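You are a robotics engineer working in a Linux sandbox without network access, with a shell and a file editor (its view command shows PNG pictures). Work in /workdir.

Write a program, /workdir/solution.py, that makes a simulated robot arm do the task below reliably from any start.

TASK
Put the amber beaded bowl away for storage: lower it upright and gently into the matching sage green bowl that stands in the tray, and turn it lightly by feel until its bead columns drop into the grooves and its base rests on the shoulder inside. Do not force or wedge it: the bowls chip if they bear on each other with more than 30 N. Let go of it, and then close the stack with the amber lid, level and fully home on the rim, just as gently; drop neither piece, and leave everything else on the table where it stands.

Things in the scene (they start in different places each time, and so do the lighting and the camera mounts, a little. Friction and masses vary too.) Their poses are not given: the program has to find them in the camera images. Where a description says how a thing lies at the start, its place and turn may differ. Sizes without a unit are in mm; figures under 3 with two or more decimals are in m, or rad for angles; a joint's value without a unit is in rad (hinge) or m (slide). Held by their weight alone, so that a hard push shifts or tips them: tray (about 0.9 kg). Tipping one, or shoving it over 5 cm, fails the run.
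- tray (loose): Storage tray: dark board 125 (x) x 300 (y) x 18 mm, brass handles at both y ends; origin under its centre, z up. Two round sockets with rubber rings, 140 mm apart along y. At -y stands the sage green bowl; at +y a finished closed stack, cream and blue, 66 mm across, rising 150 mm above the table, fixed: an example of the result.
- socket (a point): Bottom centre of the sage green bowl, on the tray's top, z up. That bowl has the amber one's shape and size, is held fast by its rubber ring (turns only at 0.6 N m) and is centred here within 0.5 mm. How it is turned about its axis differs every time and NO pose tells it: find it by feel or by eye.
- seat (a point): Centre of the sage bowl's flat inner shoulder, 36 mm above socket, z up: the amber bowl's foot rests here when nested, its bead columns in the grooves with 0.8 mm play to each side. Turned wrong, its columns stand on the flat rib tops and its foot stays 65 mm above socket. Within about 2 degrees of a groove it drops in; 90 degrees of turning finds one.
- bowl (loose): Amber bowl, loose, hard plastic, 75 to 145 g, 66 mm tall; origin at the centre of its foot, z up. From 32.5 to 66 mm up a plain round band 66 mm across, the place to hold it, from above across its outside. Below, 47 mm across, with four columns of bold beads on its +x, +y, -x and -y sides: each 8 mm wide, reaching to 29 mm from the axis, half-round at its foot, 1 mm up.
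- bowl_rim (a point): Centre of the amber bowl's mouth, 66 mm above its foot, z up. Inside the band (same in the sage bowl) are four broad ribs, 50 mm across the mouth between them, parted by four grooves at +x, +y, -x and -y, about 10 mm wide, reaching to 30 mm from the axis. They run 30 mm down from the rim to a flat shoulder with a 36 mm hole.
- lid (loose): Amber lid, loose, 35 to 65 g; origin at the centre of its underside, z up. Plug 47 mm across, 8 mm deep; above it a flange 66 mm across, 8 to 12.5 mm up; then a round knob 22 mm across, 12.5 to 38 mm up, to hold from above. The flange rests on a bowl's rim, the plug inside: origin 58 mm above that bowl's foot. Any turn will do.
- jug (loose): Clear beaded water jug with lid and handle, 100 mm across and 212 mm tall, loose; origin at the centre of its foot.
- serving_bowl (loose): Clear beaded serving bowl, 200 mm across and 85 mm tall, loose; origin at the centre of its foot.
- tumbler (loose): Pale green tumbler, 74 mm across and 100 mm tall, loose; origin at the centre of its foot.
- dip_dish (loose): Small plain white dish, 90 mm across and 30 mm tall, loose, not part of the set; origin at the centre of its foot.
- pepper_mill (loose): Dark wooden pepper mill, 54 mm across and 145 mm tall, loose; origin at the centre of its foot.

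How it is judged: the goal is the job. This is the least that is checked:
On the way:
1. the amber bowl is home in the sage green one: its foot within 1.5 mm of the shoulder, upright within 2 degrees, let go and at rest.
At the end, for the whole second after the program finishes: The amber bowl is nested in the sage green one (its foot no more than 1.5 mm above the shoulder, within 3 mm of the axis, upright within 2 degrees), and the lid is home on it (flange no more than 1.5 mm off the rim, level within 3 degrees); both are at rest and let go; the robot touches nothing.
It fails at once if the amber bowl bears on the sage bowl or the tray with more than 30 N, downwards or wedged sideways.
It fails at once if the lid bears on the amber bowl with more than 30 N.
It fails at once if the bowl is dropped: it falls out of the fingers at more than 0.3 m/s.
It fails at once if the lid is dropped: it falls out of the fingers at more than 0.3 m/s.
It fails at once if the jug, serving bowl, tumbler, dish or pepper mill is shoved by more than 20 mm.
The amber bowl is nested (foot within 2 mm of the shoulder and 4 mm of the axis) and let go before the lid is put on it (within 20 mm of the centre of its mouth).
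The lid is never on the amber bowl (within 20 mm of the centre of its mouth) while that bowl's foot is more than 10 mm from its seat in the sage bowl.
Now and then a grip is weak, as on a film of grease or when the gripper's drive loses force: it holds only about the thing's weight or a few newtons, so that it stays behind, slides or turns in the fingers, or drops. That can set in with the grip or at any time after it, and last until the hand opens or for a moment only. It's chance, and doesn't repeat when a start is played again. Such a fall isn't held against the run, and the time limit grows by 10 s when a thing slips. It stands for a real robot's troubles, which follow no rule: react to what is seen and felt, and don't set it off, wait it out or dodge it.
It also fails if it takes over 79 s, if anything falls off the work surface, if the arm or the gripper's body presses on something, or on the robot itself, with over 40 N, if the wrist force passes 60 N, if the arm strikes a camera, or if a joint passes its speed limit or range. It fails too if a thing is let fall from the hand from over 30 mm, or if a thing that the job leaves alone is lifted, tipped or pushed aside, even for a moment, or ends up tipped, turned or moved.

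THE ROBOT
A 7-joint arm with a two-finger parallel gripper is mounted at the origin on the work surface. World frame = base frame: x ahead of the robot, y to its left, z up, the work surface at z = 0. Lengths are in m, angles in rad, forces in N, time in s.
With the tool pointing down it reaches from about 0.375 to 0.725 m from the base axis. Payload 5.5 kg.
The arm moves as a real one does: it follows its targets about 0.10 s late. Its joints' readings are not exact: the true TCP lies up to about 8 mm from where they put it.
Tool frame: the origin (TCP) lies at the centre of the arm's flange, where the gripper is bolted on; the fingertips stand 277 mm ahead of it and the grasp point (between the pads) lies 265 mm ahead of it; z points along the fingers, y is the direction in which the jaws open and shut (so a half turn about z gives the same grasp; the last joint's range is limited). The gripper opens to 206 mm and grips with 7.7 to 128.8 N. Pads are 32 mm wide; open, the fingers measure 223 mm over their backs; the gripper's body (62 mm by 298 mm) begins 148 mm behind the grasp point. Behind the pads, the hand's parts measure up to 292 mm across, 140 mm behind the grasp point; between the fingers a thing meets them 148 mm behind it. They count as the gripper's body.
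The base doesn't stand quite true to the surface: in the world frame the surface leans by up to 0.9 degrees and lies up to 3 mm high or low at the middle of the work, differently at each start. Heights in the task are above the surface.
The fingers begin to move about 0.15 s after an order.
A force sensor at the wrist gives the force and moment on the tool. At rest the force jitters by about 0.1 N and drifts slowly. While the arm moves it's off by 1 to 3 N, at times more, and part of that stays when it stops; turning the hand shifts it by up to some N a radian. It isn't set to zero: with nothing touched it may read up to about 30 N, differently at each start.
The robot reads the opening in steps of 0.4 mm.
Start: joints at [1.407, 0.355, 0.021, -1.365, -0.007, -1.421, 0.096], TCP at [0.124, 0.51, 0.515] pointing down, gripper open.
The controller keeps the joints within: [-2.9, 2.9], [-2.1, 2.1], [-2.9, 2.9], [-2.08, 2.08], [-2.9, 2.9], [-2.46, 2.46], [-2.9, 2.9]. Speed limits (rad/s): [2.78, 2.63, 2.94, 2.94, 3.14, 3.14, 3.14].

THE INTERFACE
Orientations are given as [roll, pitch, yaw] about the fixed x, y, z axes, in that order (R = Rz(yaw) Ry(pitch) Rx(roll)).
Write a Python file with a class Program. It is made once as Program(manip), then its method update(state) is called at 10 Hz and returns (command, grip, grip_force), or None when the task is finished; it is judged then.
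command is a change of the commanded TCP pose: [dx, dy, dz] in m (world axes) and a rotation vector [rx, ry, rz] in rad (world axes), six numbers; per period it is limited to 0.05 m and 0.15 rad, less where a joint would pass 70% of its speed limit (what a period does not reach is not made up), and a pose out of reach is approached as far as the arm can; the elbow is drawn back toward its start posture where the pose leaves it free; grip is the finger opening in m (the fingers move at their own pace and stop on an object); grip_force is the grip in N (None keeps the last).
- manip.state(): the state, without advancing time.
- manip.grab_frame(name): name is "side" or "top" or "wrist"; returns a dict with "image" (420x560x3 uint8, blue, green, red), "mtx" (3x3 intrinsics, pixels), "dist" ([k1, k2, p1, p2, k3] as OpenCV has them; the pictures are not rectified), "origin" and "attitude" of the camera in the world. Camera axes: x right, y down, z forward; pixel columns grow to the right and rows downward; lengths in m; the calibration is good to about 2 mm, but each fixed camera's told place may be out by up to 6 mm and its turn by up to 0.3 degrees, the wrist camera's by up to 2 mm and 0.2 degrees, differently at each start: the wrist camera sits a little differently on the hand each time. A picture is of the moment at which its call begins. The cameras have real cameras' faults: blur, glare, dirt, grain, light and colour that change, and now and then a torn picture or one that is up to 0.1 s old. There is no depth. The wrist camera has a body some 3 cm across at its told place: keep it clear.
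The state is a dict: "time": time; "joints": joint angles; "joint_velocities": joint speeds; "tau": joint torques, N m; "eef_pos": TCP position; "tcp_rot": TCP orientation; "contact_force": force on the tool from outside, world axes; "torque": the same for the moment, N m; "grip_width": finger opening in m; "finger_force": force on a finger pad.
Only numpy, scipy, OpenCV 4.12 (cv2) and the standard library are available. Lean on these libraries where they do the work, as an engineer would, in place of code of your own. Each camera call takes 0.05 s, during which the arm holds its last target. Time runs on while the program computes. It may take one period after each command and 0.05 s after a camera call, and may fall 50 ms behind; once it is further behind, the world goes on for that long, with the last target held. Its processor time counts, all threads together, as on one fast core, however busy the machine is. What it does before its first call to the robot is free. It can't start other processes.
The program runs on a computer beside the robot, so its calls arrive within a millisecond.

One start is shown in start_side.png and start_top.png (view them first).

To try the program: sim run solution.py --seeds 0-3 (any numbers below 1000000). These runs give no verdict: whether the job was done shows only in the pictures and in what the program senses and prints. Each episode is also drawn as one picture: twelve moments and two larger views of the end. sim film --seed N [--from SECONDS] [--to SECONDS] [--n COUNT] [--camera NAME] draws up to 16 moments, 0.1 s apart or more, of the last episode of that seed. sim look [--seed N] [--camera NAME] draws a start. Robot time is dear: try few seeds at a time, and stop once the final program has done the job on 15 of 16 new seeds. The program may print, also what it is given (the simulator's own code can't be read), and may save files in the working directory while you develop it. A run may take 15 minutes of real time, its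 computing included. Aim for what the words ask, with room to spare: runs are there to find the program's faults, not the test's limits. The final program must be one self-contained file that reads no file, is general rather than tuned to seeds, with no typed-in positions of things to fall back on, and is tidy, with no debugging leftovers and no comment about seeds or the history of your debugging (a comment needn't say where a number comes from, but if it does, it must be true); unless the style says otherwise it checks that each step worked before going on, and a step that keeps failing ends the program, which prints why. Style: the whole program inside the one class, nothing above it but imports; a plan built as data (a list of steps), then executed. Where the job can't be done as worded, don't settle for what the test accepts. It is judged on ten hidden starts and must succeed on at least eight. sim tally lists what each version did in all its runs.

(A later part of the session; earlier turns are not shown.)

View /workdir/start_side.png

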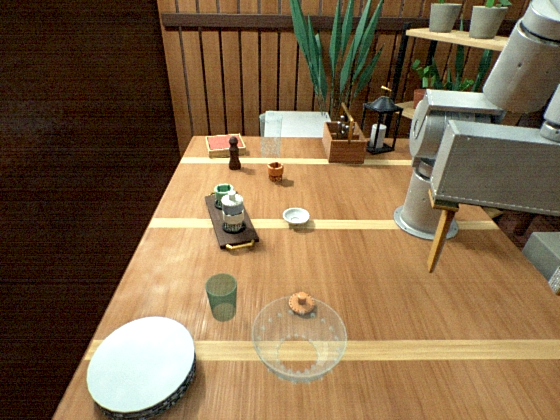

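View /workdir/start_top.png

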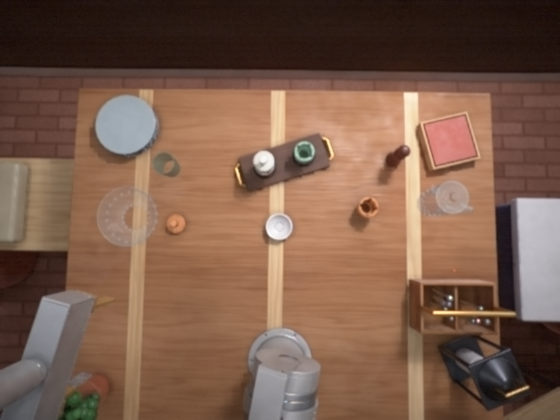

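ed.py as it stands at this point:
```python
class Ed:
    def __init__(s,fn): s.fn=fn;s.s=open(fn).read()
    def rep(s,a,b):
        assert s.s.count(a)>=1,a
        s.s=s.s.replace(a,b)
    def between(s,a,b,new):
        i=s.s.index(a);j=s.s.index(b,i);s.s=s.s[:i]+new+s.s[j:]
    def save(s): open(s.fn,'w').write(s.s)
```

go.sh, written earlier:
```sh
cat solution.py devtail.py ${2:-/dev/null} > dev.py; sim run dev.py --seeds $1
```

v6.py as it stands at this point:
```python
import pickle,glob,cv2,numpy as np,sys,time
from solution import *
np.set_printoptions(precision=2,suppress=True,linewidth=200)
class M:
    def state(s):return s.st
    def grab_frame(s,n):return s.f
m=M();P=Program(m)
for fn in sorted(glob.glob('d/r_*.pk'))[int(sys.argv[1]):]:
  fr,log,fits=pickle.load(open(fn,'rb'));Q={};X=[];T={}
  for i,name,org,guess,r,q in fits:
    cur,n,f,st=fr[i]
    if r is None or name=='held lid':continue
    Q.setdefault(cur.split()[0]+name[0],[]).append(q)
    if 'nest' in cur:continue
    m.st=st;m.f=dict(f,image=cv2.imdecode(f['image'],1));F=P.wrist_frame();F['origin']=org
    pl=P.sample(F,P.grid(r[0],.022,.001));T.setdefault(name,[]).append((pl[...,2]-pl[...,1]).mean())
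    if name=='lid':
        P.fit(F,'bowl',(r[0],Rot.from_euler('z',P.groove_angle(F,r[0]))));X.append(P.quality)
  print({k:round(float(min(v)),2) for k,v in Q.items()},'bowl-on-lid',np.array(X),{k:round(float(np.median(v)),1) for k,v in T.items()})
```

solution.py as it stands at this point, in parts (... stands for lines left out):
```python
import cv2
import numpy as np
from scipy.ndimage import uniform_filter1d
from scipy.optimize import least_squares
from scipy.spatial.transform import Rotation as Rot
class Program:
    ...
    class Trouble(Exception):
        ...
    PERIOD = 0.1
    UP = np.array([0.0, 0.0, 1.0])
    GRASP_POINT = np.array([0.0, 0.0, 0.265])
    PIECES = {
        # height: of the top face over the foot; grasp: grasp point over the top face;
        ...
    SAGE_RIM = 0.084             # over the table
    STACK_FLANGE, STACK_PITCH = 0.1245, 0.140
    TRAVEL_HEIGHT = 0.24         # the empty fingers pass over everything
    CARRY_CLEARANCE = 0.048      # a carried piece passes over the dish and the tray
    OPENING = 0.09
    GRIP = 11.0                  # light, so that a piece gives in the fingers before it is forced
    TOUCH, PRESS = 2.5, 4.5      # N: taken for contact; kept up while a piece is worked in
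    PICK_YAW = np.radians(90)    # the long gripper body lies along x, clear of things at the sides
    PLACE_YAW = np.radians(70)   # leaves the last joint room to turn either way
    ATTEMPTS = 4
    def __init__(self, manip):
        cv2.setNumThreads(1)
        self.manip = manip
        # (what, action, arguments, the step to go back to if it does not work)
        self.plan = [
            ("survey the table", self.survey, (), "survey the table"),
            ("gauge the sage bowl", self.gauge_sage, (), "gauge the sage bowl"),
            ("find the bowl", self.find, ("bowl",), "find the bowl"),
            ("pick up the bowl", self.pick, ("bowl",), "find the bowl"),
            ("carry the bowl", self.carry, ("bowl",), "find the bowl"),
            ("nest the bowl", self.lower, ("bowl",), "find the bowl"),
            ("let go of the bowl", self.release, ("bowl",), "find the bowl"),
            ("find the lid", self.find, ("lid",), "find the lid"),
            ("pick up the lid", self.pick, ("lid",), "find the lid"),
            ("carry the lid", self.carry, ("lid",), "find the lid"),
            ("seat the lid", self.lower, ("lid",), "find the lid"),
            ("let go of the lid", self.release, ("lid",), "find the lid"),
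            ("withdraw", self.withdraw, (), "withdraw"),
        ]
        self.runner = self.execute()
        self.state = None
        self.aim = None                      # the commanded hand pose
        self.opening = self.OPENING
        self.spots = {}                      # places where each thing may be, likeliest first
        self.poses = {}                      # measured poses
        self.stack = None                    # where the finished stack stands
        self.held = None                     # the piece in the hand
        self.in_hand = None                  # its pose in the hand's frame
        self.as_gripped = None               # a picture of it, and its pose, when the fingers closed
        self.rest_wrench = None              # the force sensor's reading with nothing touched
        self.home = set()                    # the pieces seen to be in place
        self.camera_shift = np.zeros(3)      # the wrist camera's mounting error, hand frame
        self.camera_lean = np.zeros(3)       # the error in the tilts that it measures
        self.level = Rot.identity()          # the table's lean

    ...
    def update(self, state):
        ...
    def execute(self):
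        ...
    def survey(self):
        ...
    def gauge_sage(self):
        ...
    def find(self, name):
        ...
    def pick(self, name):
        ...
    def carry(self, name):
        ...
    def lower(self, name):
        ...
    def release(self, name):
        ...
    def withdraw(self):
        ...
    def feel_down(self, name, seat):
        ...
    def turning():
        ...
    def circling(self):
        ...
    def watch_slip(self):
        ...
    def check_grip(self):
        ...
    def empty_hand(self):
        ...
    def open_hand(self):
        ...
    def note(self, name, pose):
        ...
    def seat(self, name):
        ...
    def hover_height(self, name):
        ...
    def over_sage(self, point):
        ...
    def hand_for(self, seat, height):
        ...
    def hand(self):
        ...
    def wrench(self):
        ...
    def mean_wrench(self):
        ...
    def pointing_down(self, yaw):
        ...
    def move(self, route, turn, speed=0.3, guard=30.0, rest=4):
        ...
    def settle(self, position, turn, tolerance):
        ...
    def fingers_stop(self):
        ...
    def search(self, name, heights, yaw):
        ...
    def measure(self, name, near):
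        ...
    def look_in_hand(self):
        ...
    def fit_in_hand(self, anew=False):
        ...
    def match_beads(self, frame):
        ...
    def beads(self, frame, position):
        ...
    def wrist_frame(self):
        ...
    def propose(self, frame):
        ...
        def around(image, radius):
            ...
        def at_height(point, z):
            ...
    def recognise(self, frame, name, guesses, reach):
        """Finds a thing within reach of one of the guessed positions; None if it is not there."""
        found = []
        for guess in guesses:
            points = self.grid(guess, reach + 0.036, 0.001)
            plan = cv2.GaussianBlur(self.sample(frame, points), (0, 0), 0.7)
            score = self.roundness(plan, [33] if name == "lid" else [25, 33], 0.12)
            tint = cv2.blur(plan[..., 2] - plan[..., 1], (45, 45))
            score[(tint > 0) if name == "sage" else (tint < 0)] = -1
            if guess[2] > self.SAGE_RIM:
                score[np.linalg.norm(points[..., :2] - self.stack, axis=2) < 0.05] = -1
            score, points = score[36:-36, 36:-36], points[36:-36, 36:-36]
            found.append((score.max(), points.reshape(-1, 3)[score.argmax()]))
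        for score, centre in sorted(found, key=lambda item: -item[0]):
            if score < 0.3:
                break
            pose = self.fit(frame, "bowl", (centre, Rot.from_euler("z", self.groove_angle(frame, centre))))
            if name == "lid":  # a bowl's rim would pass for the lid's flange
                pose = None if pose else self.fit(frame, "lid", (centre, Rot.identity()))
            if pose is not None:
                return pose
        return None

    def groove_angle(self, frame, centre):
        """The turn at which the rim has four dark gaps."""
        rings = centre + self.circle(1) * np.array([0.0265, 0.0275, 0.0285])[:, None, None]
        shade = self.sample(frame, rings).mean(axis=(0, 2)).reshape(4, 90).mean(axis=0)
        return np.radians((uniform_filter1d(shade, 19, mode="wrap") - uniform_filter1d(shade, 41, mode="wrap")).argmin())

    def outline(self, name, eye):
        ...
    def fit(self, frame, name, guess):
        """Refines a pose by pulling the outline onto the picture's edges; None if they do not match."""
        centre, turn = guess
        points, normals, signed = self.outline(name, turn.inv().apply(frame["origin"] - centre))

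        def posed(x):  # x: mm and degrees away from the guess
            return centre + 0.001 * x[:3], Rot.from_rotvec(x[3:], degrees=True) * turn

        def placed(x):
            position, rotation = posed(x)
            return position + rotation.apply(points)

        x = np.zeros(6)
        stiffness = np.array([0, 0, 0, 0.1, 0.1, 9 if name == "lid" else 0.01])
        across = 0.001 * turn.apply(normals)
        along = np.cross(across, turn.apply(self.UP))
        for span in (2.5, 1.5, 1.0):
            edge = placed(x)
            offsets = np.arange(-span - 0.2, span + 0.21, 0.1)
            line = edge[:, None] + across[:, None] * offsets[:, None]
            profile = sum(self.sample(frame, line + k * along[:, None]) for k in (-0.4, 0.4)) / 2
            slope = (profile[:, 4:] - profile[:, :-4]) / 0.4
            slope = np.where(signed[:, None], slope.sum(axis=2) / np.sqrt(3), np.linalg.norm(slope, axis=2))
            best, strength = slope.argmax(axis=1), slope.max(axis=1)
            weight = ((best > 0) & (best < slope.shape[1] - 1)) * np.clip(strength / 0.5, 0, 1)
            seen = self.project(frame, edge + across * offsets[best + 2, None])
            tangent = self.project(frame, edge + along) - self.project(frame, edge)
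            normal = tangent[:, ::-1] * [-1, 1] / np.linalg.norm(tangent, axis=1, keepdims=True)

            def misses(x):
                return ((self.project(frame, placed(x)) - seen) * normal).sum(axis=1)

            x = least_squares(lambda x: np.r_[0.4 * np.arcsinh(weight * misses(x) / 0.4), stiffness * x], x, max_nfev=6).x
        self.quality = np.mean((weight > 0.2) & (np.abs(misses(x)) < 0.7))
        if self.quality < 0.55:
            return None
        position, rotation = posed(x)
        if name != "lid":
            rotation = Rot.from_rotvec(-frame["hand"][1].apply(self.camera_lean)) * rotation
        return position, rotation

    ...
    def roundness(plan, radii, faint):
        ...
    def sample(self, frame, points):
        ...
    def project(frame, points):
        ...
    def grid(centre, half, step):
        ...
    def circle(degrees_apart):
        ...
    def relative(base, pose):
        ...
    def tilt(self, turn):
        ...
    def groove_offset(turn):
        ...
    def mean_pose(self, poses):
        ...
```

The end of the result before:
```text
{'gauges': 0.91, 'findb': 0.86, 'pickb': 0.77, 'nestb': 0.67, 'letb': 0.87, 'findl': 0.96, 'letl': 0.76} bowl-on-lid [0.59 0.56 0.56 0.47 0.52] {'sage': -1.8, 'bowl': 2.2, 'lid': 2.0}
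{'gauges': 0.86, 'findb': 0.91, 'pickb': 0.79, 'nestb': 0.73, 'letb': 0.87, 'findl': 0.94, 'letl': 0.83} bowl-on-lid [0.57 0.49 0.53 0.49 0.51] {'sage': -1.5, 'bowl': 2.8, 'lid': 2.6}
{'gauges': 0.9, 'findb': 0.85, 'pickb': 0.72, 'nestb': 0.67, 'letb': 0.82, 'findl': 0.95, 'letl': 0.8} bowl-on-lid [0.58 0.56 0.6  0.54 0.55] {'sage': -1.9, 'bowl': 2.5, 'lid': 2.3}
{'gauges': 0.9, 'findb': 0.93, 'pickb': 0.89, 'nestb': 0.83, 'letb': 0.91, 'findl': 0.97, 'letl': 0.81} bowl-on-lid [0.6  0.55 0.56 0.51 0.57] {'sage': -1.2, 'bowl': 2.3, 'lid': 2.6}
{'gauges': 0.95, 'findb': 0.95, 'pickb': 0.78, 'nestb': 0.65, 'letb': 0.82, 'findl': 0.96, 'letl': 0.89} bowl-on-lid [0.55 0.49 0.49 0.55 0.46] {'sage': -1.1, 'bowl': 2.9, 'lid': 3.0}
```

```bash
cd /workdir; python3 - <<'E'
from ed import Ed
e=Ed('solution.py')
e.between("        for score, centre in sorted(found","    def groove_angle",'''        for score, centre in sorted(found, key=lambda item: -item[0]):
            if score < 0.3 or self.is_hollow(frame, centre) == (name == "lid"):
                continue
            yaw = 0.0 if name == "lid" else self.groove_angle(frame, centre)
            pose = self.fit(frame, name, (centre, Rot.from_euler("z", yaw)))
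            if pose is not None:
                return pose
        return None

    def is_hollow(self, frame, centre):
        """Whether a dark floor shows inside the rim: that tells a bowl from the lid."""
        floor = self.sample(frame, self.grid(centre - 0.063 * self.UP, 0.009, 0.002))
        rim = self.sample(frame, centre + 0.0275 * self.circle(5)[None])
        self.ratio = np.median(floor[..., 1]) / np.median(rim[..., 1]) #DBG
        return bool(np.median(floor[..., 1]) < 0.8 * np.median(rim[..., 1]))

''')
e.save()
e=Ed('v6.py')
e.between("    if name=='lid':","  print({k","    P.is_hollow(F,r[0]);H.setdefault(name,[]).append(P.ratio)\n")
e.rep("X=[]","H={}");e.rep("'bowl-on-lid',np.array(X)","{k:np.array([min(v),max(v)]) for k,v in H.items()}")
e.save()
E
python3 v6.py 0
```

```text
{'gauges': 0.91, 'findb': 0.86, 'pickb': 0.77, 'nestb': 0.67, 'letb': 0.87, 'findl': 0.96, 'letl': 0.76} {'sage': array([0.65, 0.75], dtype=float32), 'bowl': array([0.44, 0.74], dtype=float32), 'lid': array([0.99, 1.04], dtype=float32)} {'sage': -1.8, 'bowl': 2.2, 'lid': 2.0}
{'gauges': 0.86, 'findb': 0.91, 'pickb': 0.79, 'nestb': 0.73, 'letb': 0.87, 'findl': 0.94, 'letl': 0.83} {'sage': array([0.48, 0.56], dtype=float32), 'bowl': array([0.43, 0.48], dtype=float32), 'lid': array([1.05, 1.13], dtype=float32)} {'sage': -1.5, 'bowl': 2.8, 'lid': 2.6}
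{'gauges': 0.9, 'findb': 0.85, 'pickb': 0.72, 'nestb': 0.67, 'letb': 0.82, 'findl': 0.95, 'letl': 0.8} {'sage': array([0.59, 0.77], dtype=float32), 'bowl': array([0.53, 0.72], dtype=float32), 'lid': array([0.77, 0.95], dtype=float32)} {'sage': -1.9, 'bowl': 2.5, 'lid': 2.3}
{'gauges': 0.9, 'findb': 0.93, 'pickb': 0.89, 'nestb': 0.83, 'letb': 0.91, 'findl': 0.97, 'letl': 0.81} {'sage': array([0.54, 0.64], dtype=float32), 'bowl': array([0.53, 0.66], dtype=float32), 'lid': array([1.01, 1.04], dtype=float32)} {'sage': -1.2, 'bowl': 2.3, 'lid': 2.6}
{'gauges': 0.95, 'findb': 0.95, 'pickb': 0.78, 'nestb': 0.65, 'letb': 0.82, 'findl': 0.96, 'letl': 0.89} {'sage': array([0.44, 0.52], dtype=float32), 'bowl': array([0.38, 0.54], dtype=float32), 'lid': array([1. , 1.1], dtype=float32)} {'sage': -1.1, 'bowl': 2.9, 'lid': 3.0}
```

```bash
cd /workdir; python3 - <<'E'
from ed import Ed
e=Ed('solution.py')
e.between("        for score, centre in sorted(found","    def groove_angle",'''        for score, centre in sorted(found, key=lambda item: -item[0]):
            if score < 0.3:
                break
            pose = self.fit(frame, "bowl", (centre, Rot.from_euler("z", self.groove_angle(frame, centre))))
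            if name == "lid":  # a bowl's rim would pass for the lid's flange
                pose = None if pose else self.fit(frame, "lid", (centre, Rot.identity()))
            if pose is not None:
                return pose
        return None

''')
e.rep('''        self.quality = np.mean((weight > 0.2) & (np.abs(misses(x)) < 0.7))
''','''        matched = (weight > 0.2) & (np.abs(misses(x)) < 0.7)
        self.quality = np.mean(matched if name == "lid" else matched[signed])
''')
e.save()
e=Ed('v6.py')
e.between("    P.is_hollow","  print({k","    P.fit(F,'bowl',(r[0],Rot.from_euler('z',P.groove_angle(F,r[0]))));H.setdefault(name,[]).append(P.quality)\n")
e.rep("    if 'nest' in cur:continue\n","")
e.save()
E
python3 v6.py 0
```

```text
{'gauges': 0.91, 'findb': 0.86, 'pickb': 0.77, 'nestb': 0.67, 'letb': 0.87, 'findl': 0.96, 'letl': 0.76} {'sage': array([0.87, 0.97]), 'bowl': array([0.78, 0.96]), 'lid': array([0.3 , 0.44])} {'sage': -1.8, 'bowl': 2.1, 'lid': 2.0}
{'gauges': 0.86, 'findb': 0.91, 'pickb': 0.79, 'nestb': 0.73, 'letb': 0.87, 'findl': 0.94, 'letl': 0.83} {'sage': array([0.81, 0.97]), 'bowl': array([0.79, 0.95]), 'lid': array([0.34, 0.4 ])} {'sage': -1.5, 'bowl': 2.8, 'lid': 2.6}
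{'gauges': 0.9, 'findb': 0.85, 'pickb': 0.72, 'nestb': 0.67, 'letb': 0.82, 'findl': 0.95, 'letl': 0.8} {'sage': array([0.87, 0.95]), 'bowl': array([0.75, 0.95]), 'lid': array([0.34, 0.5 ])} {'sage': -1.9, 'bowl': 2.5, 'lid': 2.3}
{'gauges': 0.9, 'findb': 0.93, 'pickb': 0.89, 'nestb': 0.83, 'letb': 0.91, 'findl': 0.97, 'letl': 0.81} {'sage': array([0.87, 0.98]), 'bowl': array([0.9 , 0.97]), 'lid': array([0.31, 0.42])} {'sage': -1.2, 'bowl': 2.3, 'lid': 2.6}
{'gauges': 0.95, 'findb': 0.95, 'pickb': 0.78, 'nestb': 0.65, 'letb': 0.82, 'findl': 0.96, 'letl': 0.89} {'sage': array([0.92, 0.97]), 'bowl': array([0.74, 0.97]), 'lid': array([0.28, 0.39])} {'sage': -1.1, 'bowl': 3.1, 'lid': 3.0}
```

```bash
cd /workdir; sed -i 's/self.quality < 0.55/self.quality < 0.6/' solution.py
cat > inj1.py <<'E'
Dev=Program
class Program(Dev):
    def gauge_sage(s):
        yield from super().gauge_sage()
        p,r=s.poses['sage'];s.poses['sage']=(p,r*Rot.from_euler('z',20,degrees=True))
    def lower(s,name):
        if name=='lid' and not hasattr(s,'once'):
            s.once=1;keep=s.poses['bowl'];s.poses['bowl']=(keep[0]+[.002,.002,0],keep[1])
            try: yield from super().lower(name)
            finally: s.poses['bowl']=keep
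        else: yield from super().lower(name)
E
cat > inj2.py <<'E'
Dev=Program
class Program(Dev):
    n=0;fired=False
    def check_grip(s):
        if s.cur=='carry the bowl' and not s.fired:
            s.n+=1
            if s.n==12: s.opening=.069
            if s.n==15: s.opening=0;s.fired=True
        super().check_grip()
E
sh go.sh 6 inj1.py; cat $(ls d/r_*.txt | tail -1) | awk '$1>17' | cut -c1-130; sh go.sh 7 inj2.py;  cat $(ls d/r_*.txt | tail -1) | awk '$1>14' | grep -v " e \["
```

```text
seed 6: ran (61.99 s, 0.29 s of it while the program computed)
  peaks (forces smoothed over 0.04 s; joint_speed as a share of its limit): {'wrist_N': 17.74, 'joint_speed': 0.39}
  printed:
    bowl end gap 0.8 feel peak side/down [ 4.09 18.13] dur 19.1
    let go of the bowl seat err [1.06 0.34 0.44] tilt [-0.1  0.1]
    lid end gap 2.3 feel peak side/down [ 3.27 11.27] dur 4.5
    let go of the lid seat err [-0.53  1.01 -0.9 ] tilt [-0.53 -0.4 ]
    60.6 s: the bowl is nested and the lid is on.
    /workdir/d/r_1799219136115919228
seed 6 drawn, picture: /workdir/pics/film_11_6.png
1 run
17.1   w 66.2 ff 11.0 q7 -1.1
17.1 == nest the bowl
17.1     inhand [  0.24  -0.38 -13.25] [-10.49   0.02  -0.15] 0.87
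17.3     inhand [  0.29  -0.58 -12.5 ] [-10.33   0.24  -0.11] 0.85
18.9    e [ 0.28 -0.12 33.64] F [-0.01  0.17 -0.15] Mz 0.002 lag [ 0.01 -0.36  0.06] yaw 70.0 ff 11.0 66.2
19.0    e [ 0.19 -0.14 33.36] F [-0.46  0.49 -0.03] Mz 0.003 lag [ 0.11 -0.34  0.34] yaw 70.0 ff 11.0 66.2
19.1    e [ 0.2  -0.1  33.18] F [0.11 0.12 0.15] Mz 0.001 lag [ 0.11 -0.38  0.52] yaw 70.0 ff 11.0 66.2
19.3    e [ 0.19 -0.08 32.87] F [ 0.07  0.34 -0.05] Mz 0.005 lag [ 0.13 -0.42  0.33] yaw 70.0 ff 11.0 66.2
19.4    e [ 0.15 -0.15 32.35] F [0.02 0.33 0.38] Mz 0.001 lag [ 0.2  -0.36  0.35] yaw 70.0 ff 11.0 66.2
19.6    e [ 0.12 -0.14 31.79] F [0.31 0.08 0.01] Mz 0.003 lag [ 0.25 -0.39  0.41] yaw 70.0 ff 11.0 66.2
19.7    e [ 0.19 -0.15 31.33] F [ 0.14  0.21 -0.01] Mz -0.001 lag [ 0.2  -0.39  0.37] yaw 70.0 ff 11.0 66.2
19.9    e [ 0.21 -0.17 30.85] F [ 0.21  0.22 -0.05] Mz 0.003 lag [ 0.2  -0.38  0.35] yaw 70.0 ff 11.0 66.2
20.0    e [ 0.31 -0.18 30.75] F [0.01 0.18 0.23] Mz 0.006 lag [ 0.11 -0.37 -0.05] yaw 70.0 ff 11.0 66.2
20.2    e [ 0.52 -0.18 30.9 ] F [0.14 0.39 0.08] Mz 0.003 lag [-0.12 -0.38 -0.7 ] yaw 70.0 ff 11.0 66.2
20.3    e [ 0.54 -0.2  30.51] F [-0.15  0.17  0.12] Mz 0.006 lag [-0.16 -0.37 -0.81] yaw 70.0 ff 11.0 66.2
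20.5    e [ 0.48 -0.18 29.95] F [ 0.11  0.48 -0.07] Mz -0.004 lag [-0.13 -0.39 -0.75] yaw 70.0 ff 11.0 66.2
20.6    e [ 0.51 -0.2  29.51] F [-1.01  0.54  4.49] Mz -0.004 lag [-0.18 -0.37 -0.81] yaw 70.0 ff 11.0 66.2
20.8    e [ 0.53 -0.2  29.5 ] F [-1.06  0.65  4.03] Mz -0.0 lag [-0.2  -0.37 -0.29] yaw 70.0 ff 11.0 66.2
20.9    e [ 0.7  -0.2  29.64] F [-0.68  0.18  1.68] Mz -0.002 lag [-0.37 -0.38 -0.46] yaw 70.0 ff 11.0 66.2
21.1    e [ 0.76 -0.21 29.6 ] F [-0.29  0.24  2.6 ] Mz -0.0 lag [-0.48 -0.37 -0.91] yaw 70.0 ff 11.0 66.2
21.2    e [ 0.63 -0.32 29.39] F [0.44 0.43 5.34] Mz 0.003 lag [-0.34 -0.26 -0.09] yaw 70.0 ff 11.0 66.2
21.4    e [ 0.79 -0.14 29.66] F [-0.17  0.    1.78] Mz 0.005 lag [-0.51 -0.44 -0.31] yaw 70.0 ff 11.0 66.2
21.5    e [ 0.84 -0.17 29.62] F [0.22 0.25 2.23] Mz 0.001 lag [-0.61 -0.43 -0.77] yaw 70.0 ff 11.0 66.2
21.7    e [ 0.48 -0.34 29.38] F [1.91 0.59 6.74] Mz 0.021 lag [-0.31 -0.26 -1.03] yaw 70.0 ff 11.0 66.2
21.8    e [ 0.11 -0.34 29.41] F [1.02 0.4  5.52] Mz -0.002 lag [ 0.08 -0.26 -0.33] yaw 70.0 ff 11.0 66.2
22.0    e [ 0.21 -0.21 29.49] F [-0.13  0.62  4.05] Mz 0.002 lag [-0.02 -0.39 -0.35] yaw 70.0 ff 11.0 66.2
22.1    e [ 0.33 -0.24 29.46] F [-1.3   0.79  4.44] Mz -0.018 lag [-0.14 -0.37 -0.34] yaw 70.1 ff 11.0 66.2
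22.3    e [ 0.52 -0.25 29.53] F [0.06 0.02 3.41] Mz -0.018 lag [-0.34 -0.36 -0.42] yaw 70.8 ff 11.0 66.2
22.4    e [ 0.35 -0.31 29.54] F [0.13 0.19 3.12] Mz -0.013 lag [-0.17 -0.3  -0.48] yaw 71.5 ff 11.0 66.2
22.6    e [ 0.29 -0.3  29.52] F [-0.26  0.29  3.58] Mz -0.018 lag [-0.11 -0.32 -0.52] yaw 72.3 ff 11.0 66.2
22.7    e [ 0.23 -0.3  29.48] F [-0.07  0.49  4.3 ] Mz -0.005 lag [-0.06 -0.32 -0.52] yaw 73.0 ff 11.0 66.2
22.9    e [ 0.18 -0.31 29.46] F [-0.16  0.39  4.75] Mz -0.007 lag [-0.02 -0.32 -0.51] yaw 73.7 ff 11.0 66.2
23.0    e [ 0.15 -0.3  29.44] F [-0.29  0.41  5.08] Mz -0.007 lag [ 0.01 -0.33 -0.48] yaw 74.4 ff 11.0 66.2
23.2    e [ 0.14 -0.27 29.44] F [0.06 0.02 5.42] Mz 0.015 lag [ 0.02 -0.36 -0.44] yaw 74.8 ff 11.0 66.2
23.3    e [ 0.13 -0.26 29.42] F [-0.39 -0.05  5.12] Mz 0.057 lag [ 0.04 -0.37 -0.37] yaw 74.2 ff 11.0 66.2
23.5    e [ 0.1  -0.56 29.46] F [0.58 1.94 5.4 ] Mz 0.042 lag [ 0.07 -0.06 -0.38] yaw 73.5 ff 11.0 66.2
23.6    e [-0.39 -2.4  29.58] F [0.68 0.91 3.5 ] Mz 0.03 lag [ 0.57  1.8  -0.45] yaw 72.6 ff 11.0 66.2
23.8    e [-0.53 -2.52 29.83] F [0.47 0.39 0.3 ] Mz 0.01 lag [ 0.72  1.92 -0.75] yaw 71.8 ff 11.0 66.2
23.9    e [-0.04 -1.38 30.43] F [ 0.12  0.21 -0.19] Mz 0.01 lag [ 0.31  1.05 -1.85] yaw 71.4 ff 11.0 66.2
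24.1    e [ 0.59 -0.38 30.54] F [0.56 0.22 0.21] Mz 0.012 lag [-0.3   0.19 -2.46] yaw 71.4 ff 11.0 66.2
24.2    e [ 0.87 -0.1  29.61] F [-0.41  0.16  2.6 ] Mz 0.01 lag [-0.61 -0.07 -2.03] yaw 71.4 ff 11.0 66.2
24.4    e [ 0.95 -0.08 29.21] F [-1.42  0.21  9.8 ] Mz 0.016 lag [-0.66 -0.11 -0.13] yaw 71.4 ff 11.0 66.2
24.5    e [ 1.51 -0.06 29.6 ] F [-0.29  0.18  1.77] Mz 0.004 lag [-1.23 -0.13 -0.25] yaw 71.4 ff 11.0 66.2
24.7    e [ 1.61 -0.05 29.67] F [-0.03  0.14  0.6 ] Mz 0.004 lag [-1.48 -0.16 -0.82] yaw 71.4 ff 11.0 66.2
24.8    e [ 1.61 -0.05 29.67] F [-0.18  0.19  0.87] Mz 0.008 lag [-1.64 -0.18 -1.32] yaw 71.4 ff 11.0 66.2
25.0    e [ 1.62 -0.07 29.67] F [0.12 0.09 1.07] Mz 0.015 lag [-1.8  -0.18 -1.82] yaw 71.4 ff 11.0 66.2
25.1    e [ 0.83 -0.1  29.12] F [ 3.73  0.21 13.72] Mz 0.014 lag [-1.15 -0.16 -1.76] yaw 71.4 ff 11.0 66.2
25.3    e [ 0.55 -0.12 28.91] F [ 3.96  0.44 17.97] Mz 0.008 lag [-0.75 -0.15 -0.09] yaw 71.4 ff 11.0 66.2
25.4    e [ 0.55 -0.12 28.92] F [ 3.85  0.38 18.05] Mz 0.011 lag [-0.63 -0.15  0.41] yaw 71.4 ff 11.0 66.2
25.6    e [ 0.56 -0.12 28.91] F [ 4.08  0.12 18.13] Mz 0.015 lag [-0.51 -0.14  0.91] yaw 71.4 ff 11.0 66.2
25.7    e [ 0.68  0.19 28.96] F [ 2.51 -1.68 16.06] Mz -0.002 lag [-0.51 -0.46  1.36] yaw 71.4 ff 11.0 66.2
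25.9    e [ 0.61  0.49 29.18] F [ 2.36 -1.57 10.5 ] Mz -0.002 lag [-0.39 -0.8   1.64] yaw 71.4 ff 11.0 66.2
26.0    e [ 0.19  0.72 29.33] F [ 0.94 -0.37  6.45] Mz 0.019 lag [ 0.1  -1.06  1.79] yaw 71.2 ff 11.0 66.2
26.2    e [-0.18  0.62 29.69] F [0.11 0.27 0.27] Mz 0.01 lag [ 0.49 -0.97  1.54] yaw 70.6 ff 11.0 66.2
26.3    e [ 0.14  0.54 30.49] F [ 0.15  0.13 -0.24] Mz -0.007 lag [ 0.29 -0.99  0.24] yaw 70.1 ff 11.0 66.2
26.5    e [ 0.48  0.58 30.75] F [ 0.15  0.05 -0.35] Mz 0.001 lag [ 0.03 -1.12 -0.53] yaw 70.1 ff 11.0 66.2
26.6    e [ 0.48  0.56 30.73] F [-0.06  0.17  0.01] Mz 0.005 lag [ 0.08 -1.21 -1.01] yaw 70.1 ff 11.0 66.2
26.8    e [ 0.48  0.56 30.74] F [ 0.17  0.2  -0.12] Mz 0.002 lag [ 0.12 -1.3  -1.52] yaw 70.1 ff 11.0 66.2
26.9    e [ 0.48  0.56 30.74] F [-0.11  0.29 -0.01] Mz 0.001 lag [ 0.17 -1.4  -2.02] yaw 70.1 ff 11.0 66.2
27.1    e [ 0.52  0.58 30.51] F [-0.33  0.13  0.04] Mz 0.004 lag [ 0.18 -1.53 -2.3 ] yaw 70.1 ff 11.0 66.2
27.2    e [ 1.38  0.76 29.54] F [-0.32 -0.6   3.74] Mz -0.004 lag [-0.66 -1.81 -1.83] yaw 70.1 ff 11.0 66.2
27.4    e [ 1.31  0.77 29.11] F [ 0.27 -1.07 12.21] Mz -0.01 lag [-0.57 -1.84  0.11] yaw 70.1 ff 11.0 66.2
27.5    e [ 1.3   0.78 29.09] F [-0.05 -1.15 11.94] Mz -0.014 lag [-0.55 -1.85  0.51] yaw 70.1 ff 11.0 66.2
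27.7    e [ 1.3   0.57 29.1 ] F [-0.12  0.12 11.67] Mz 0.045 lag [-0.55 -1.64  0.88] yaw 69.9 ff 11.0 66.2
27.8    e [ 1.32  0.59 29.11] F [ 0.11  0.47 10.68] Mz 0.033 lag [-0.56 -1.66  1.23] yaw 69.3 ff 11.0 66.2
28.0    e [ 1.38  0.62 29.14] F [-0.43  1.15  8.82] Mz 0.036 lag [-0.61 -1.68  1.51] yaw 68.6 ff 11.0 66.2
28.1    e [ 1.72  0.52 29.4 ] F [-0.42  1.98  3.72] Mz 0.005 lag [-0.95 -1.59  1.47] yaw 67.9 ff 11.0 66.2
28.3    e [ 1.29 -1.39 30.37] F [ 0.07  0.53 -0.06] Mz -0.006 lag [-0.51  0.35  0.47] yaw 67.1 ff 11.0 66.2
28.4    e [ 1.34 -2.36 30.74] F [0.48 0.58 0.13] Mz -0.02 lag [-0.61  1.46 -0.41] yaw 66.4 ff 11.0 66.2
28.6    e [ 1.3  -2.25 30.66] F [0.11 0.55 0.19] Mz -0.017 lag [-0.62  1.59 -0.82] yaw 66.4 ff 11.0 66.2
28.7    e [ 1.3  -1.81 30.66] F [-0.08  0.44 -0.57] Mz -0.02 lag [-0.67  1.39 -1.32] yaw 66.4 ff 11.0 66.2
28.9    e [ 1.26 -0.88 30.64] F [0.35 0.18 0.12] Mz -0.027 lag [-0.69  0.65 -1.8 ] yaw 66.4 ff 11.0 66.2
29.0    e [-0.02 -0.54 29.72] F [-0.05  0.23  0.85] Mz -0.016 lag [ 0.58  0.38 -1.37] yaw 66.5 ff 11.0 66.2
29.2    e [-0.09 -0.43 29.07] F [-1.22  0.94 12.1 ] Mz -0.039 lag [ 0.76  0.3  -1.22] yaw 66.5 ff 11.0 66.2
29.3    e [-0.04 -0.4  29.06] F [-1.93  1.05 12.37] Mz -0.033 lag [ 0.71  0.27 -0.3 ] yaw 66.4 ff 11.0 66.2
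29.5    e [-0.04 -0.4  29.05] F [-1.78  1.22 12.51] Mz -0.04 lag [0.71 0.27 0.1 ] yaw 66.4 ff 11.0 66.2
29.6    e [-0.03 -0.41 29.06] F [-0.93  0.78 11.92] Mz 0.023 lag [0.7  0.28 0.5 ] yaw 66.2 ff 11.0 66.2
29.8    e [-0.01 -0.41 29.07] F [ 0.26 -0.59 11.19] Mz 0.032 lag [0.69 0.29 0.86] yaw 65.6 ff 11.0 66.2
29.9    e [-0.03  0.03 29.07] F [-0.3  -1.56 10.49] Mz 0.028 lag [ 0.72 -0.16  1.19] yaw 64.8 ff 11.0 66.2
30.1    e [-0.32  0.27 29.23] F [-0.82 -1.66  5.54] Mz 0.003 lag [ 1.02 -0.39  1.34] yaw 63.5 ff 11.0 66.2
30.2    e [ 0.15  1.   29.85] F [-0.16  0.48 -0.33] Mz -0.045 lag [ 0.55 -1.13  0.77] yaw 62.1 ff 11.0 66.2
30.4    e [ 1.37  0.77 30.39] F [ 0.15 -0.1   0.28] Mz -0.054 lag [-0.61 -1.04 -0.27] yaw 61.0 ff 11.0 66.2
30.5    e [ 1.21  0.7  30.26] F [-0.    0.1  -0.34] Mz -0.048 lag [-0.5  -1.09 -0.64] yaw 60.9 ff 11.0 66.2
30.7    e [ 1.22  0.69 30.27] F [ 0.27  0.07 -0.27] Mz -0.046 lag [-0.55 -1.2  -1.15] yaw 60.9 ff 11.0 66.2
30.8    e [ 1.2   0.69 30.26] F [ 0.31  0.06 -0.11] Mz -0.05 lag [-0.58 -1.32 -1.64] yaw 60.9 ff 11.0 66.2
31.0    e [ 0.44  0.67 29.71] F [0.37 0.21 0.22] Mz -0.055 lag [ 0.16 -1.4  -1.58] yaw 60.9 ff 11.0 66.2
31.1    e [-0.6   0.7  28.69] F [-1.03 -0.99 10.55] Mz -0.079 lag [ 1.28 -1.54 -1.07] yaw 60.9 ff 11.0 66.2
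31.3    e [-0.59  0.56 28.44] F [-2.32 -0.33 12.09] Mz -0.088 lag [ 1.28 -1.41 -0.08] yaw 60.9 ff 11.0 66.2
31.4    e [-0.47  0.57 28.42] F [-2.3  -0.26 12.89] Mz -0.096 lag [ 1.14 -1.43  0.32] yaw 60.9 ff 11.0 66.2
31.6    e [-0.41  0.63 28.38] F [-1.88 -0.4  10.39] Mz -0.057 lag [ 1.06 -1.5   0.78] yaw 60.5 ff 11.0 66.2
31.7    e [-0.4   0.64 28.37] F [-0.89  0.34  6.29] Mz -0.051 lag [ 1.07 -1.51  1.09] yaw 59.3 ff 11.0 66.2
31.9    e [-0.43  0.06 28.44] F [0.75 0.25 3.31] Mz -0.096 lag [ 1.12 -0.91  1.11] yaw 57.9 ff 11.0 66.2
32.0    e [-0.15 -2.12 29.3 ] F [-0.21  0.38  0.  ] Mz -0.076 lag [0.83 1.28 0.2 ] yaw 56.3 ff 11.0 66.2
32.2    e [ 0.62 -2.5  29.85] F [ 0.41  0.24 -0.09] Mz -0.095 lag [ 0.16  1.89 -0.85] yaw 55.3 ff 11.0 66.2
32.3    e [ 0.52 -1.56 29.4 ] F [-0.02  0.32 -0.13] Mz -0.087 lag [ 0.3   1.22 -0.91] yaw 55.2 ff 11.0 66.2
32.5    e [ 0.5  -1.19 29.37] F [0.11 0.57 0.16] Mz -0.088 lag [ 0.34  1.01 -1.38] yaw 55.2 ff 11.0 66.2
32.6    e [ 1.53 -1.03 29.35] F [0.26 0.19 0.14] Mz -0.089 lag [-0.68  0.96 -1.86] yaw 55.2 ff 11.0 66.2
32.8    e [ 2.06  0.12 28.98] F [ 0.02 -0.4   0.91] Mz -0.094 lag [-1.31 -0.12 -1.99] yaw 55.2 ff 11.0 66.2
32.9    e [ 1.15  1.37 27.53] F [-1.33  1.33  6.85] Mz -0.183 lag [-0.53 -1.42 -1.03] yaw 55.3 ff 11.0 66.2
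33.1    e [ 0.65  1.08 26.67] F [ 1.33 -2.47  0.45] Mz -0.293 lag [-0.01 -1.12  0.55] yaw 55.3 ff 11.0 66.2
33.2    e [ 0.85  1.18 26.69] F [ 0.98 -2.65  2.13] Mz -0.274 lag [-0.16 -1.43  0.03] yaw 55.4 ff 11.0 66.2
33.4    e [ 0.95  1.63 26.65] F [ 1.06 -3.    2.62] Mz -0.264 lag [-0.25 -2.12 -0.43] yaw 55.4 ff 11.0 66.2
33.5    e [ 0.93  1.68 26.28] F [ 1.56 -2.62  3.8 ] Mz -0.366 lag [-0.2  -2.24  0.06] yaw 55.5 ff 11.0 66.2
33.7    e [ 0.81  1.2  26.  ] F [ 0.18 -0.75  3.68] Mz -0.425 lag [-0.03 -1.84  0.3 ] yaw 55.4 ff 11.0 66.2
33.8    e [ 0.73  0.84 25.85] F [ 0.11 -0.42  0.96] Mz -0.276 lag [ 0.05 -1.48  0.41] yaw 55.0 ff 11.0 66.2
33.8     inhand [ -0.23  -0.33 -11.89] [-10.59   0.34  -0.11] 0.8
34.0    e [ 0.76  0.85 25.84] F [-0.46 -0.08  0.85] Mz -0.185 lag [ 0.04 -1.65 -0.77] yaw 54.1 ff 11.0 66.2
34.1    e [ 1.08  1.   25.16] F [-1.17  0.36  1.25] Mz -0.213 lag [-0.28 -1.95 -1.29] yaw 54.1 ff 11.0 66.2
34.3    e [ 1.07  0.56 24.17] F [-0.57  1.06  1.13] Mz -0.23 lag [-0.32 -1.68 -1.51] yaw 54.0 ff 11.0 66.2
34.4    e [ 1.19  0.13 23.33] F [-0.44  1.83  1.13] Mz -0.217 lag [-0.48 -1.36 -1.87] yaw 54.0 ff 11.0 66.2
34.6    e [ 1.23 -0.12 22.39] F [-0.21  2.39  1.17] Mz -0.233 lag [-0.57 -1.18 -2.13] yaw 54.0 ff 11.0 66.2
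34.7    e [ 1.24 -0.58 21.4 ] F [-0.3   2.67  1.27] Mz -0.218 lag [-0.64 -0.75 -2.34] yaw 53.9 ff 11.0 66.2
34.7     inhand [ -0.32  -0.3  -12.04] [-10.53  -0.44  -0.09] 0.82
34.9    e [ 1.21 -0.71 20.28] F [-0.22  2.77  1.42] Mz -0.22 lag [-0.68 -0.56 -2.42] yaw 53.9 ff 11.0 66.2
34.9     inhand [ -0.43  -0.28 -11.77] [-10.43  -0.5   -0.09] 0.83
35.0    e [ 1.08 -0.71 18.4 ] F [1.14 1.7  1.46] Mz -0.239 lag [-0.6  -0.49 -1.74] yaw 53.9 ff 11.0 66.2
35.2    e [ 1.   -0.71 16.91] F [2.26 1.42 1.54] Mz -0.259 lag [-0.55 -0.44 -1.45] yaw 53.9 ff 11.0 66.2
35.3    e [ 0.92 -0.67 15.72] F [2.8  1.09 1.64] Mz -0.27 lag [-0.48 -0.41 -1.45] yaw 53.9 ff 11.0 66.2
35.5    e [ 0.88 -0.63 14.51] F [3.47 0.39 1.49] Mz -0.278 lag [-0.39 -0.39 -1.44] yaw 53.9 ff 11.0 66.2
35.6    e [ 0.82 -0.78 13.29] F [3.49 1.33 1.76] Mz -0.3 lag [-0.25 -0.17 -1.42] yaw 53.9 ff 11.0 66.2
35.6     inhand [ -0.42  -0.26 -12.11] [-10.74  -1.08  -0.  ] 0.84
35.8    e [ 0.76 -0.9  12.04] F [3.2  1.96 1.97] Mz -0.308 lag [-0.08  0.04 -1.38] yaw 53.9 ff 11.0 66.2
35.9    e [ 0.77 -0.93 10.82] F [2.78 2.54 2.09] Mz -0.327 lag [ 0.03  0.22 -1.36] yaw 53.9 ff 11.0 66.2
36.1    e [ 0.74 -1.04  9.61] F [1.64 2.67 1.82] Mz -0.29 lag [ 0.17  0.5  -1.35] yaw 53.9 ff 11.0 66.2
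36.2    e [ 0.78 -1.05  8.35] F [1.42 3.05 1.92] Mz -0.293 lag [ 0.21  0.68 -1.28] yaw 53.8 ff 11.0 66.2
36.4    e [ 0.86 -1.04  7.18] F [1.07 2.89 1.4 ] Mz -0.273 lag [ 0.21  0.87 -1.32] yaw 53.8 ff 11.0 66.2
36.5    e [ 0.96 -1.08  6.  ] F [0.58 2.93 1.52] Mz -0.257 lag [ 0.16  1.1  -1.34] yaw 53.8 ff 11.0 66.2
36.7    e [ 1.16 -0.68  4.8 ] F [0.86 0.73 1.06] Mz -0.231 lag [-0.01  0.89 -1.34] yaw 53.9 ff 11.0 66.2
36.8    e [ 1.22 -0.49  3.72] F [ 0.96 -0.6   1.29] Mz -0.235 lag [-0.06  0.79 -0.75] yaw 53.9 ff 11.0 66.2
37.0    e [ 1.32 -0.28  3.31] F [ 0.78 -1.43  1.12] Mz -0.233 lag [-0.17  0.67 -0.85] yaw 53.9 ff 11.0 66.2
37.1    e [ 1.37 -0.12  2.88] F [ 0.76 -2.48  1.45] Mz -0.246 lag [-0.25  0.56 -0.91] yaw 53.9 ff 11.0 66.2
37.3    e [1.39 0.01 2.35] F [ 0.87 -2.87  1.16] Mz -0.236 lag [-0.27  0.42 -0.88] yaw 53.9 ff 11.0 66.2
37.4    e [1.35 0.31 1.79] F [ 0.78 -2.79  1.17] Mz -0.224 lag [-0.23  0.05 -0.82] yaw 53.9 ff 11.0 66.2
37.6    e [1.34 0.49 1.27] F [ 0.8  -3.    1.22] Mz -0.211 lag [-0.22 -0.22 -0.8 ] yaw 53.9 ff 11.0 66.2
37.7    e [1.31 0.57 0.85] F [-0.06 -3.76  5.95] Mz -0.216 lag [-0.18 -0.44 -0.88] yaw 53.9 ff 11.0 66.2
37.9    e [1.33 0.53 0.78] F [-1.15 -3.06  8.63] Mz -0.213 lag [-0.2  -0.51 -0.23] yaw 53.9 ff 11.0 66.2
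37.9   w 66.2 ff 11.0 q7 -0.8
37.9 == let go of the bowl
39.6     fit bowl [700.19  14.1  118.92] [42.85  0.76  0.38] 0.89
39.8     fit bowl [700.17  14.04 118.86] [42.78  0.82  0.38] 0.89
39.9   w 90.0 ff 0.0 q7 -0.79
39.9   seat err [1.06 0.34 0.44] [-0.1  0.1]
39.9 == find the lid
41.8     fit bowl NONE 0.34 [ 532.53 -329.08   10.95]
41.8     fit lid [ 533.22 -328.8    10.46] [ 0.01  1.61 -0.55] 0.99
43.3     fit bowl NONE 0.38 [ 533.22 -329.8    10.46]
43.3     fit lid [ 533.61 -330.08   11.44] [-0.01  0.64  1.31] 0.88
43.4     fit bowl NONE 0.36 [ 533.22 -329.8    10.46]
43.4     fit lid [ 533.58 -330.06   11.42] [-0.01  0.48  1.46] 0.93
43.6   w 90.0 ff 0.0 q7 -2.0
43.6 == pick up the lid
45.5     beads [-0.91  0.   18.92] 0.99
45.7     beads [-0.91  0.   18.92] 0.99
46.8     beads [-0.91  0.   18.92] 0.99
47.0     beads [-0.91  0.   18.92] 0.99
47.1   w 21.6 ff 11.0 q7 -2.01
47.1 == carry the lid
51.4   w 21.6 ff 11.0 q7 -1.08
51.4 == seat the lid
51.4     beads [-0.91  0.   18.92] 0.92
51.6     beads [-0.91  0.   18.92] 0.92
53.2    e [ 0.01 -0.18 11.62] F [ 0.21 -0.33  0.07] Mz 0.013 lag [ 0.06 -0.29  0.28] yaw 70.0 ff 11.0 21.6
53.3    e [-0.03 -0.22 11.49] F [ 0.31 -0.32 -0.02] Mz 0.011 lag [ 0.1  -0.25  0.41] yaw 70.0 ff 11.0 21.6
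53.4    e [-0.02 -0.13 11.4 ] F [ 0.41 -0.02 -0.02] Mz 0.007 lag [ 0.08 -0.34  0.51] yaw 70.0 ff 11.0 21.6
53.6    e [ 0.01 -0.06 11.23] F [ 0.24 -0.08  0.26] Mz 0.017 lag [ 0.06 -0.4   0.17] yaw 70.0 ff 11.0 21.6
53.7    e [-0.05 -0.09 10.72] F [ 0.27 -0.47  0.31] Mz 0.005 lag [ 0.13 -0.37  0.19] yaw 70.0 ff 11.0 21.6
53.9    e [-0.07 -0.1  10.25] F [ 0.22 -0.23  0.12] Mz 0.006 lag [ 0.16 -0.36  0.16] yaw 70.0 ff 11.0 21.6
54.0    e [ 0.01 -0.08  9.82] F [ 0.04 -0.47 -0.07] Mz 0.013 lag [ 0.11 -0.37  0.08] yaw 70.0 ff 11.0 21.6
54.2    e [ 0.04 -0.08  9.39] F [ 0.03 -0.09  0.27] Mz 0.007 lag [ 0.08 -0.37  0.01] yaw 70.0 ff 11.0 21.6
54.3    e [ 0.06 -0.09  8.94] F [ 0.27 -0.39  0.49] Mz 0.008 lag [ 0.07 -0.35 -0.03] yaw 70.0 ff 11.0 21.6
54.5    e [ 0.09 -0.07  8.58] F [ 0.22 -0.26  0.16] Mz 0.007 lag [ 0.04 -0.36 -0.17] yaw 70.0 ff 11.0 21.6
54.6    e [ 0.27 -0.08  8.66] F [ 0.01 -0.21 -0.17] Mz 0.004 lag [-0.13 -0.35 -0.76] yaw 70.0 ff 11.0 21.6
54.8    e [ 0.32 -0.05  8.3 ] F [ 0.17 -0.29  0.19] Mz 0.009 lag [-0.2  -0.37 -0.9 ] yaw 70.0 ff 11.0 21.6
54.9    e [ 0.26 -0.05  7.79] F [ 0.27 -0.19  0.28] Mz 0.002 lag [-0.18 -0.37 -0.89] yaw 70.0 ff 11.0 21.6
55.1    e [ 0.22 -0.06  7.3 ] F [ 0.23 -0.41  0.08] Mz 0.001 lag [-0.16 -0.36 -0.89] yaw 70.0 ff 11.0 21.6
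55.2    e [ 0.24 -0.1   6.84] F [-0.06 -0.48  1.53] Mz 0.003 lag [-0.2  -0.32 -0.94] yaw 70.0 ff 11.0 21.6
55.4    e [ 0.38 -0.13  6.49] F [ 0.26 -0.39  4.02] Mz 0.005 lag [-0.36 -0.28 -1.09] yaw 70.0 ff 11.0 21.6
55.5    e [ 0.41 -0.14  6.2 ] F [ 0.35 -0.32  5.63] Mz 0.001 lag [-0.37 -0.27 -0.  ] yaw 70.0 ff 11.0 21.6
55.5     beads [-0.91  0.   19.92] 0.94
55.7    e [ 0.49 -0.04  6.18] F [-0.09 -0.71  6.1 ] Mz -0.006 lag [-0.45 -0.37  0.07] yaw 70.0 ff 11.0 21.6
55.7     beads [-0.91  0.   20.42] 0.94
55.8    e [ 0.57 -0.07  6.18] F [-0.15 -0.59  6.25] Mz -0.001 lag [ 0.46 -0.35  0.15] yaw 70.0 ff 11.0 21.6
55.8     beads [-0.91  0.   19.92] 0.94
56.0    e [1.23 0.18 6.43] F [-1.    0.08  2.79] Mz -0.007 lag [ 0.83 -0.6  -0.02] yaw 70.0 ff 11.0 21.6
56.0     beads [-0.91  0.   19.92] 0.94
56.1    e [3.57 0.46 8.92] F [ 0.29 -0.49  0.57] Mz 0.003 lag [-1.61 -0.06 -2.59] yaw 70.0 ff 11.0 21.6
56.3    e [3.42 0.39 8.78] F [ 0.25 -0.36  0.33] Mz 0.002 lag [-1.68  0.05 -2.96] yaw 69.9 ff 11.0 21.6
56.4    e [3.03 0.39 7.45] F [ 0.47 -0.03  0.13] Mz 0.004 lag [-1.51  0.1  -2.12] yaw 69.9 ff 11.0 21.6
56.6    e [2.81 0.39 7.02] F [ 0.54 -0.14  0.6 ] Mz 0.014 lag [-1.45  0.14 -2.18] yaw 69.9 ff 11.0 21.6
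56.7    e [1.63 0.31 6.18] F [ 1.58 -1.04 10.99] Mz -0.003 lag [-0.42  0.26 -1.84] yaw 69.9 ff 11.1 21.6
56.7     beads [-0.91  0.   19.92] 0.93
56.9    e [1.02 0.28 5.75] F [ 0.89 -0.97  8.71] Mz 0.0 lag [0.19 0.28 0.09] yaw 69.9 ff 11.1 21.6
56.9     beads [-0.91  0.   20.92] 0.83
56.9     beads [-0.91  0.   20.92] 0.82
57.1    e [0.98 0.3  3.74] F [ 0.88 -1.21  8.77] Mz 0.002 lag [0.2  0.27 0.3 ] yaw 69.9 ff 11.1 21.6
57.2    e [0.99 0.3  3.75] F [ 1.02 -1.18  8.89] Mz 0.02 lag [-0.29  0.95  0.51] yaw 69.9 ff 11.1 21.6
57.4    e [0.96 0.31 3.73] F [ 1.12 -1.06  9.53] Mz 0.011 lag [-0.98  1.35  0.75] yaw 69.9 ff 11.1 21.6
57.5    e [-0.32  0.21  2.82] F [ 2.05 -2.55 11.27] Mz -0.001 lag [-0.58  1.52  1.92] yaw 69.9 ff 11.2 21.9
57.5     beads [-0.91  0.   23.92] 0.63
57.6     beads None None
57.6   w 21.9 ff 11.2 q7 -1.06
57.6 == let go of the lid
59.5     fit bowl NONE 0.46 [700.24  15.03 123.39]
59.5     fit lid [699.7   15.02 122.26] [ 0.    0.33 -0.18] 0.88
59.7     fit bowl NONE 0.44 [700.24  15.03 123.39]
59.7     fit lid [699.72  15.07 122.71] [-0.    0.24  0.09] 0.86
59.8   w 90.0 ff 0.0 q7 -1.06
59.8   seat err [-0.53  1.01 -0.9 ] [-0.53 -0.4 ]
59.8 == withdraw
60.6   w 90.0 ff 0.0 q7 -1.06
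seed 7: ran (60.18 s, 0.23 s of it while the program computed)
  peaks (forces smoothed over 0.04 s; joint_speed as a share of its limit): {'wrist_N': 13.34, 'joint_speed': 0.39}
  printed:
    16.8 s: could not carry the bowl: it slipped out of the fingers
    bowl end gap -0.1 feel peak side/down [0.87 4.6 ] dur 7.1
    let go of the bowl seat err [ 0.05  0.07 -0.08] tilt [-0.21  0.05]
    lid end gap -0.1 feel peak side/down [0.84 0.84] dur 4.7
    let go of the lid seat err [-0.25  0.2   0.73] tilt [-0.19  0.05]
    58.9 s: the bowl is nested and the lid is on.
    /workdir/d/r_1799219252058495886
seed 7 drawn, picture: /workdir/pics/film_12_7.png
1 run
14.8     inhand [ -1.2    0.12 -12.53] [-14.39   0.63   0.17] 0.78
14.9     inhand [ -1.27   0.12 -12.38] [-14.43   0.62   0.17] 0.79
15.1   w 66.2 ff 11.0 q7 -0.81
15.1 == carry the bowl
16.8 !! it slipped out of the fingers
18.8 == find the bowl
19.7     fit bowl [481.03 177.64  65.22] [73.12  0.04  1.04] 0.95
21.1     fit bowl [481.91 176.71  66.32] [72.6  -0.11  0.46] 0.88
21.2     fit bowl [481.93 176.66  66.14] [72.64 -0.19  0.4 ] 0.92
21.4   w 90.0 ff 0.0 q7 -1.15
21.4 == pick up the bowl
23.5     inhand [ -0.32   0.01 -12.35] [-17.42   0.52  -0.01] 0.8
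23.7     inhand [ -0.33  -0.01 -12.36] [-17.43   0.55  -0.01] 0.79
24.8     inhand [ -0.37   0.07 -12.08] [-17.42   0.59   0.05] 0.81
25.0     inhand [ -0.42   0.09 -11.86] [-17.37   0.58   0.03] 0.79
25.1   w 65.8 ff 11.0 q7 -1.17
25.1 == carry the bowl
28.4   w 65.8 ff 11.0 q7 -1.42
28.4 == nest the bowl
28.4     inhand [ -0.31   0.04 -11.74] [-17.6    0.57  -0.04] 0.81
28.6     inhand [ -0.31  -0.01 -11.76] [-17.58   0.61  -0.04] 0.82
37.2   w 65.8 ff 11.0 q7 -1.4
37.2 == let go of the bowl
38.9     fit bowl [675.81 -79.37 118.43] [62.25 -0.15  0.62] 0.91
39.1     fit bowl [675.83 -79.42 118.32] [62.29 -0.11  0.68] 0.91
39.2   w 90.0 ff 0.0 q7 -1.4
39.2   seat err [ 0.05  0.07 -0.08] [-0.21  0.05]
39.2 == find the lid
40.8     fit bowl NONE 0.39 [ 435.7  -203.21   10.96]
40.8     fit lid [ 435.   -203.58    7.91] [-0.   -0.38 -0.02] 0.96
42.3     fit bowl NONE 0.38 [ 435.   -204.58    7.91]
42.3     fit lid [ 435.04 -204.78    8.1 ] [-0.01  0.49  1.48] 0.93
42.4     fit bowl NONE 0.3 [ 435.   -204.58    7.91]
42.4     fit lid [ 435.11 -204.74    8.42] [-0.01  0.49  1.63] 0.92
42.6   w 90.0 ff 0.0 q7 -1.96
42.6 == pick up the lid
44.5     beads [-0.79  0.   18.96] 1.0
44.7     beads [-0.79  0.   18.96] 1.0
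45.8     beads [-0.79  0.   18.96] 1.0
46.0     beads [-0.79  0.   18.96] 0.99
46.1   w 21.9 ff 4.8 q7 -1.97
46.1 == carry the lid
49.4   w 21.9 ff 4.8 q7 -1.24
49.4 == seat the lid
49.4     beads [-0.79  0.   18.96] 0.93
49.6     beads [-0.79  0.   18.96] 0.94
55.2     beads [-0.79  0.   17.96] 0.89
55.3     beads [-0.79  0.   17.46] 0.87
55.5     beads [-0.79  0.   16.46] 0.9
55.5     beads [-0.79  0.   16.46] 0.9
55.8   w 21.9 ff 4.8 q7 -1.22
55.8 == let go of the lid
57.8     fit bowl NONE 0.4 [675.8  -79.46 122.87]
57.8     fit lid [675.53 -79.28 123.53] [ 0.   -0.07  0.66] 0.81
57.9     fit bowl NONE 0.38 [675.8  -79.46 122.87]
57.9     fit lid [675.58 -79.24 123.68] [ 0.   -0.18  0.67] 0.83
58.1   w 90.0 ff 0.0 q7 -1.22
58.1   seat err [-0.25  0.2   0.73] [-0.19  0.05]
58.1 == withdraw
58.9   w 90.0 ff 0.0 q7 -1.21
```

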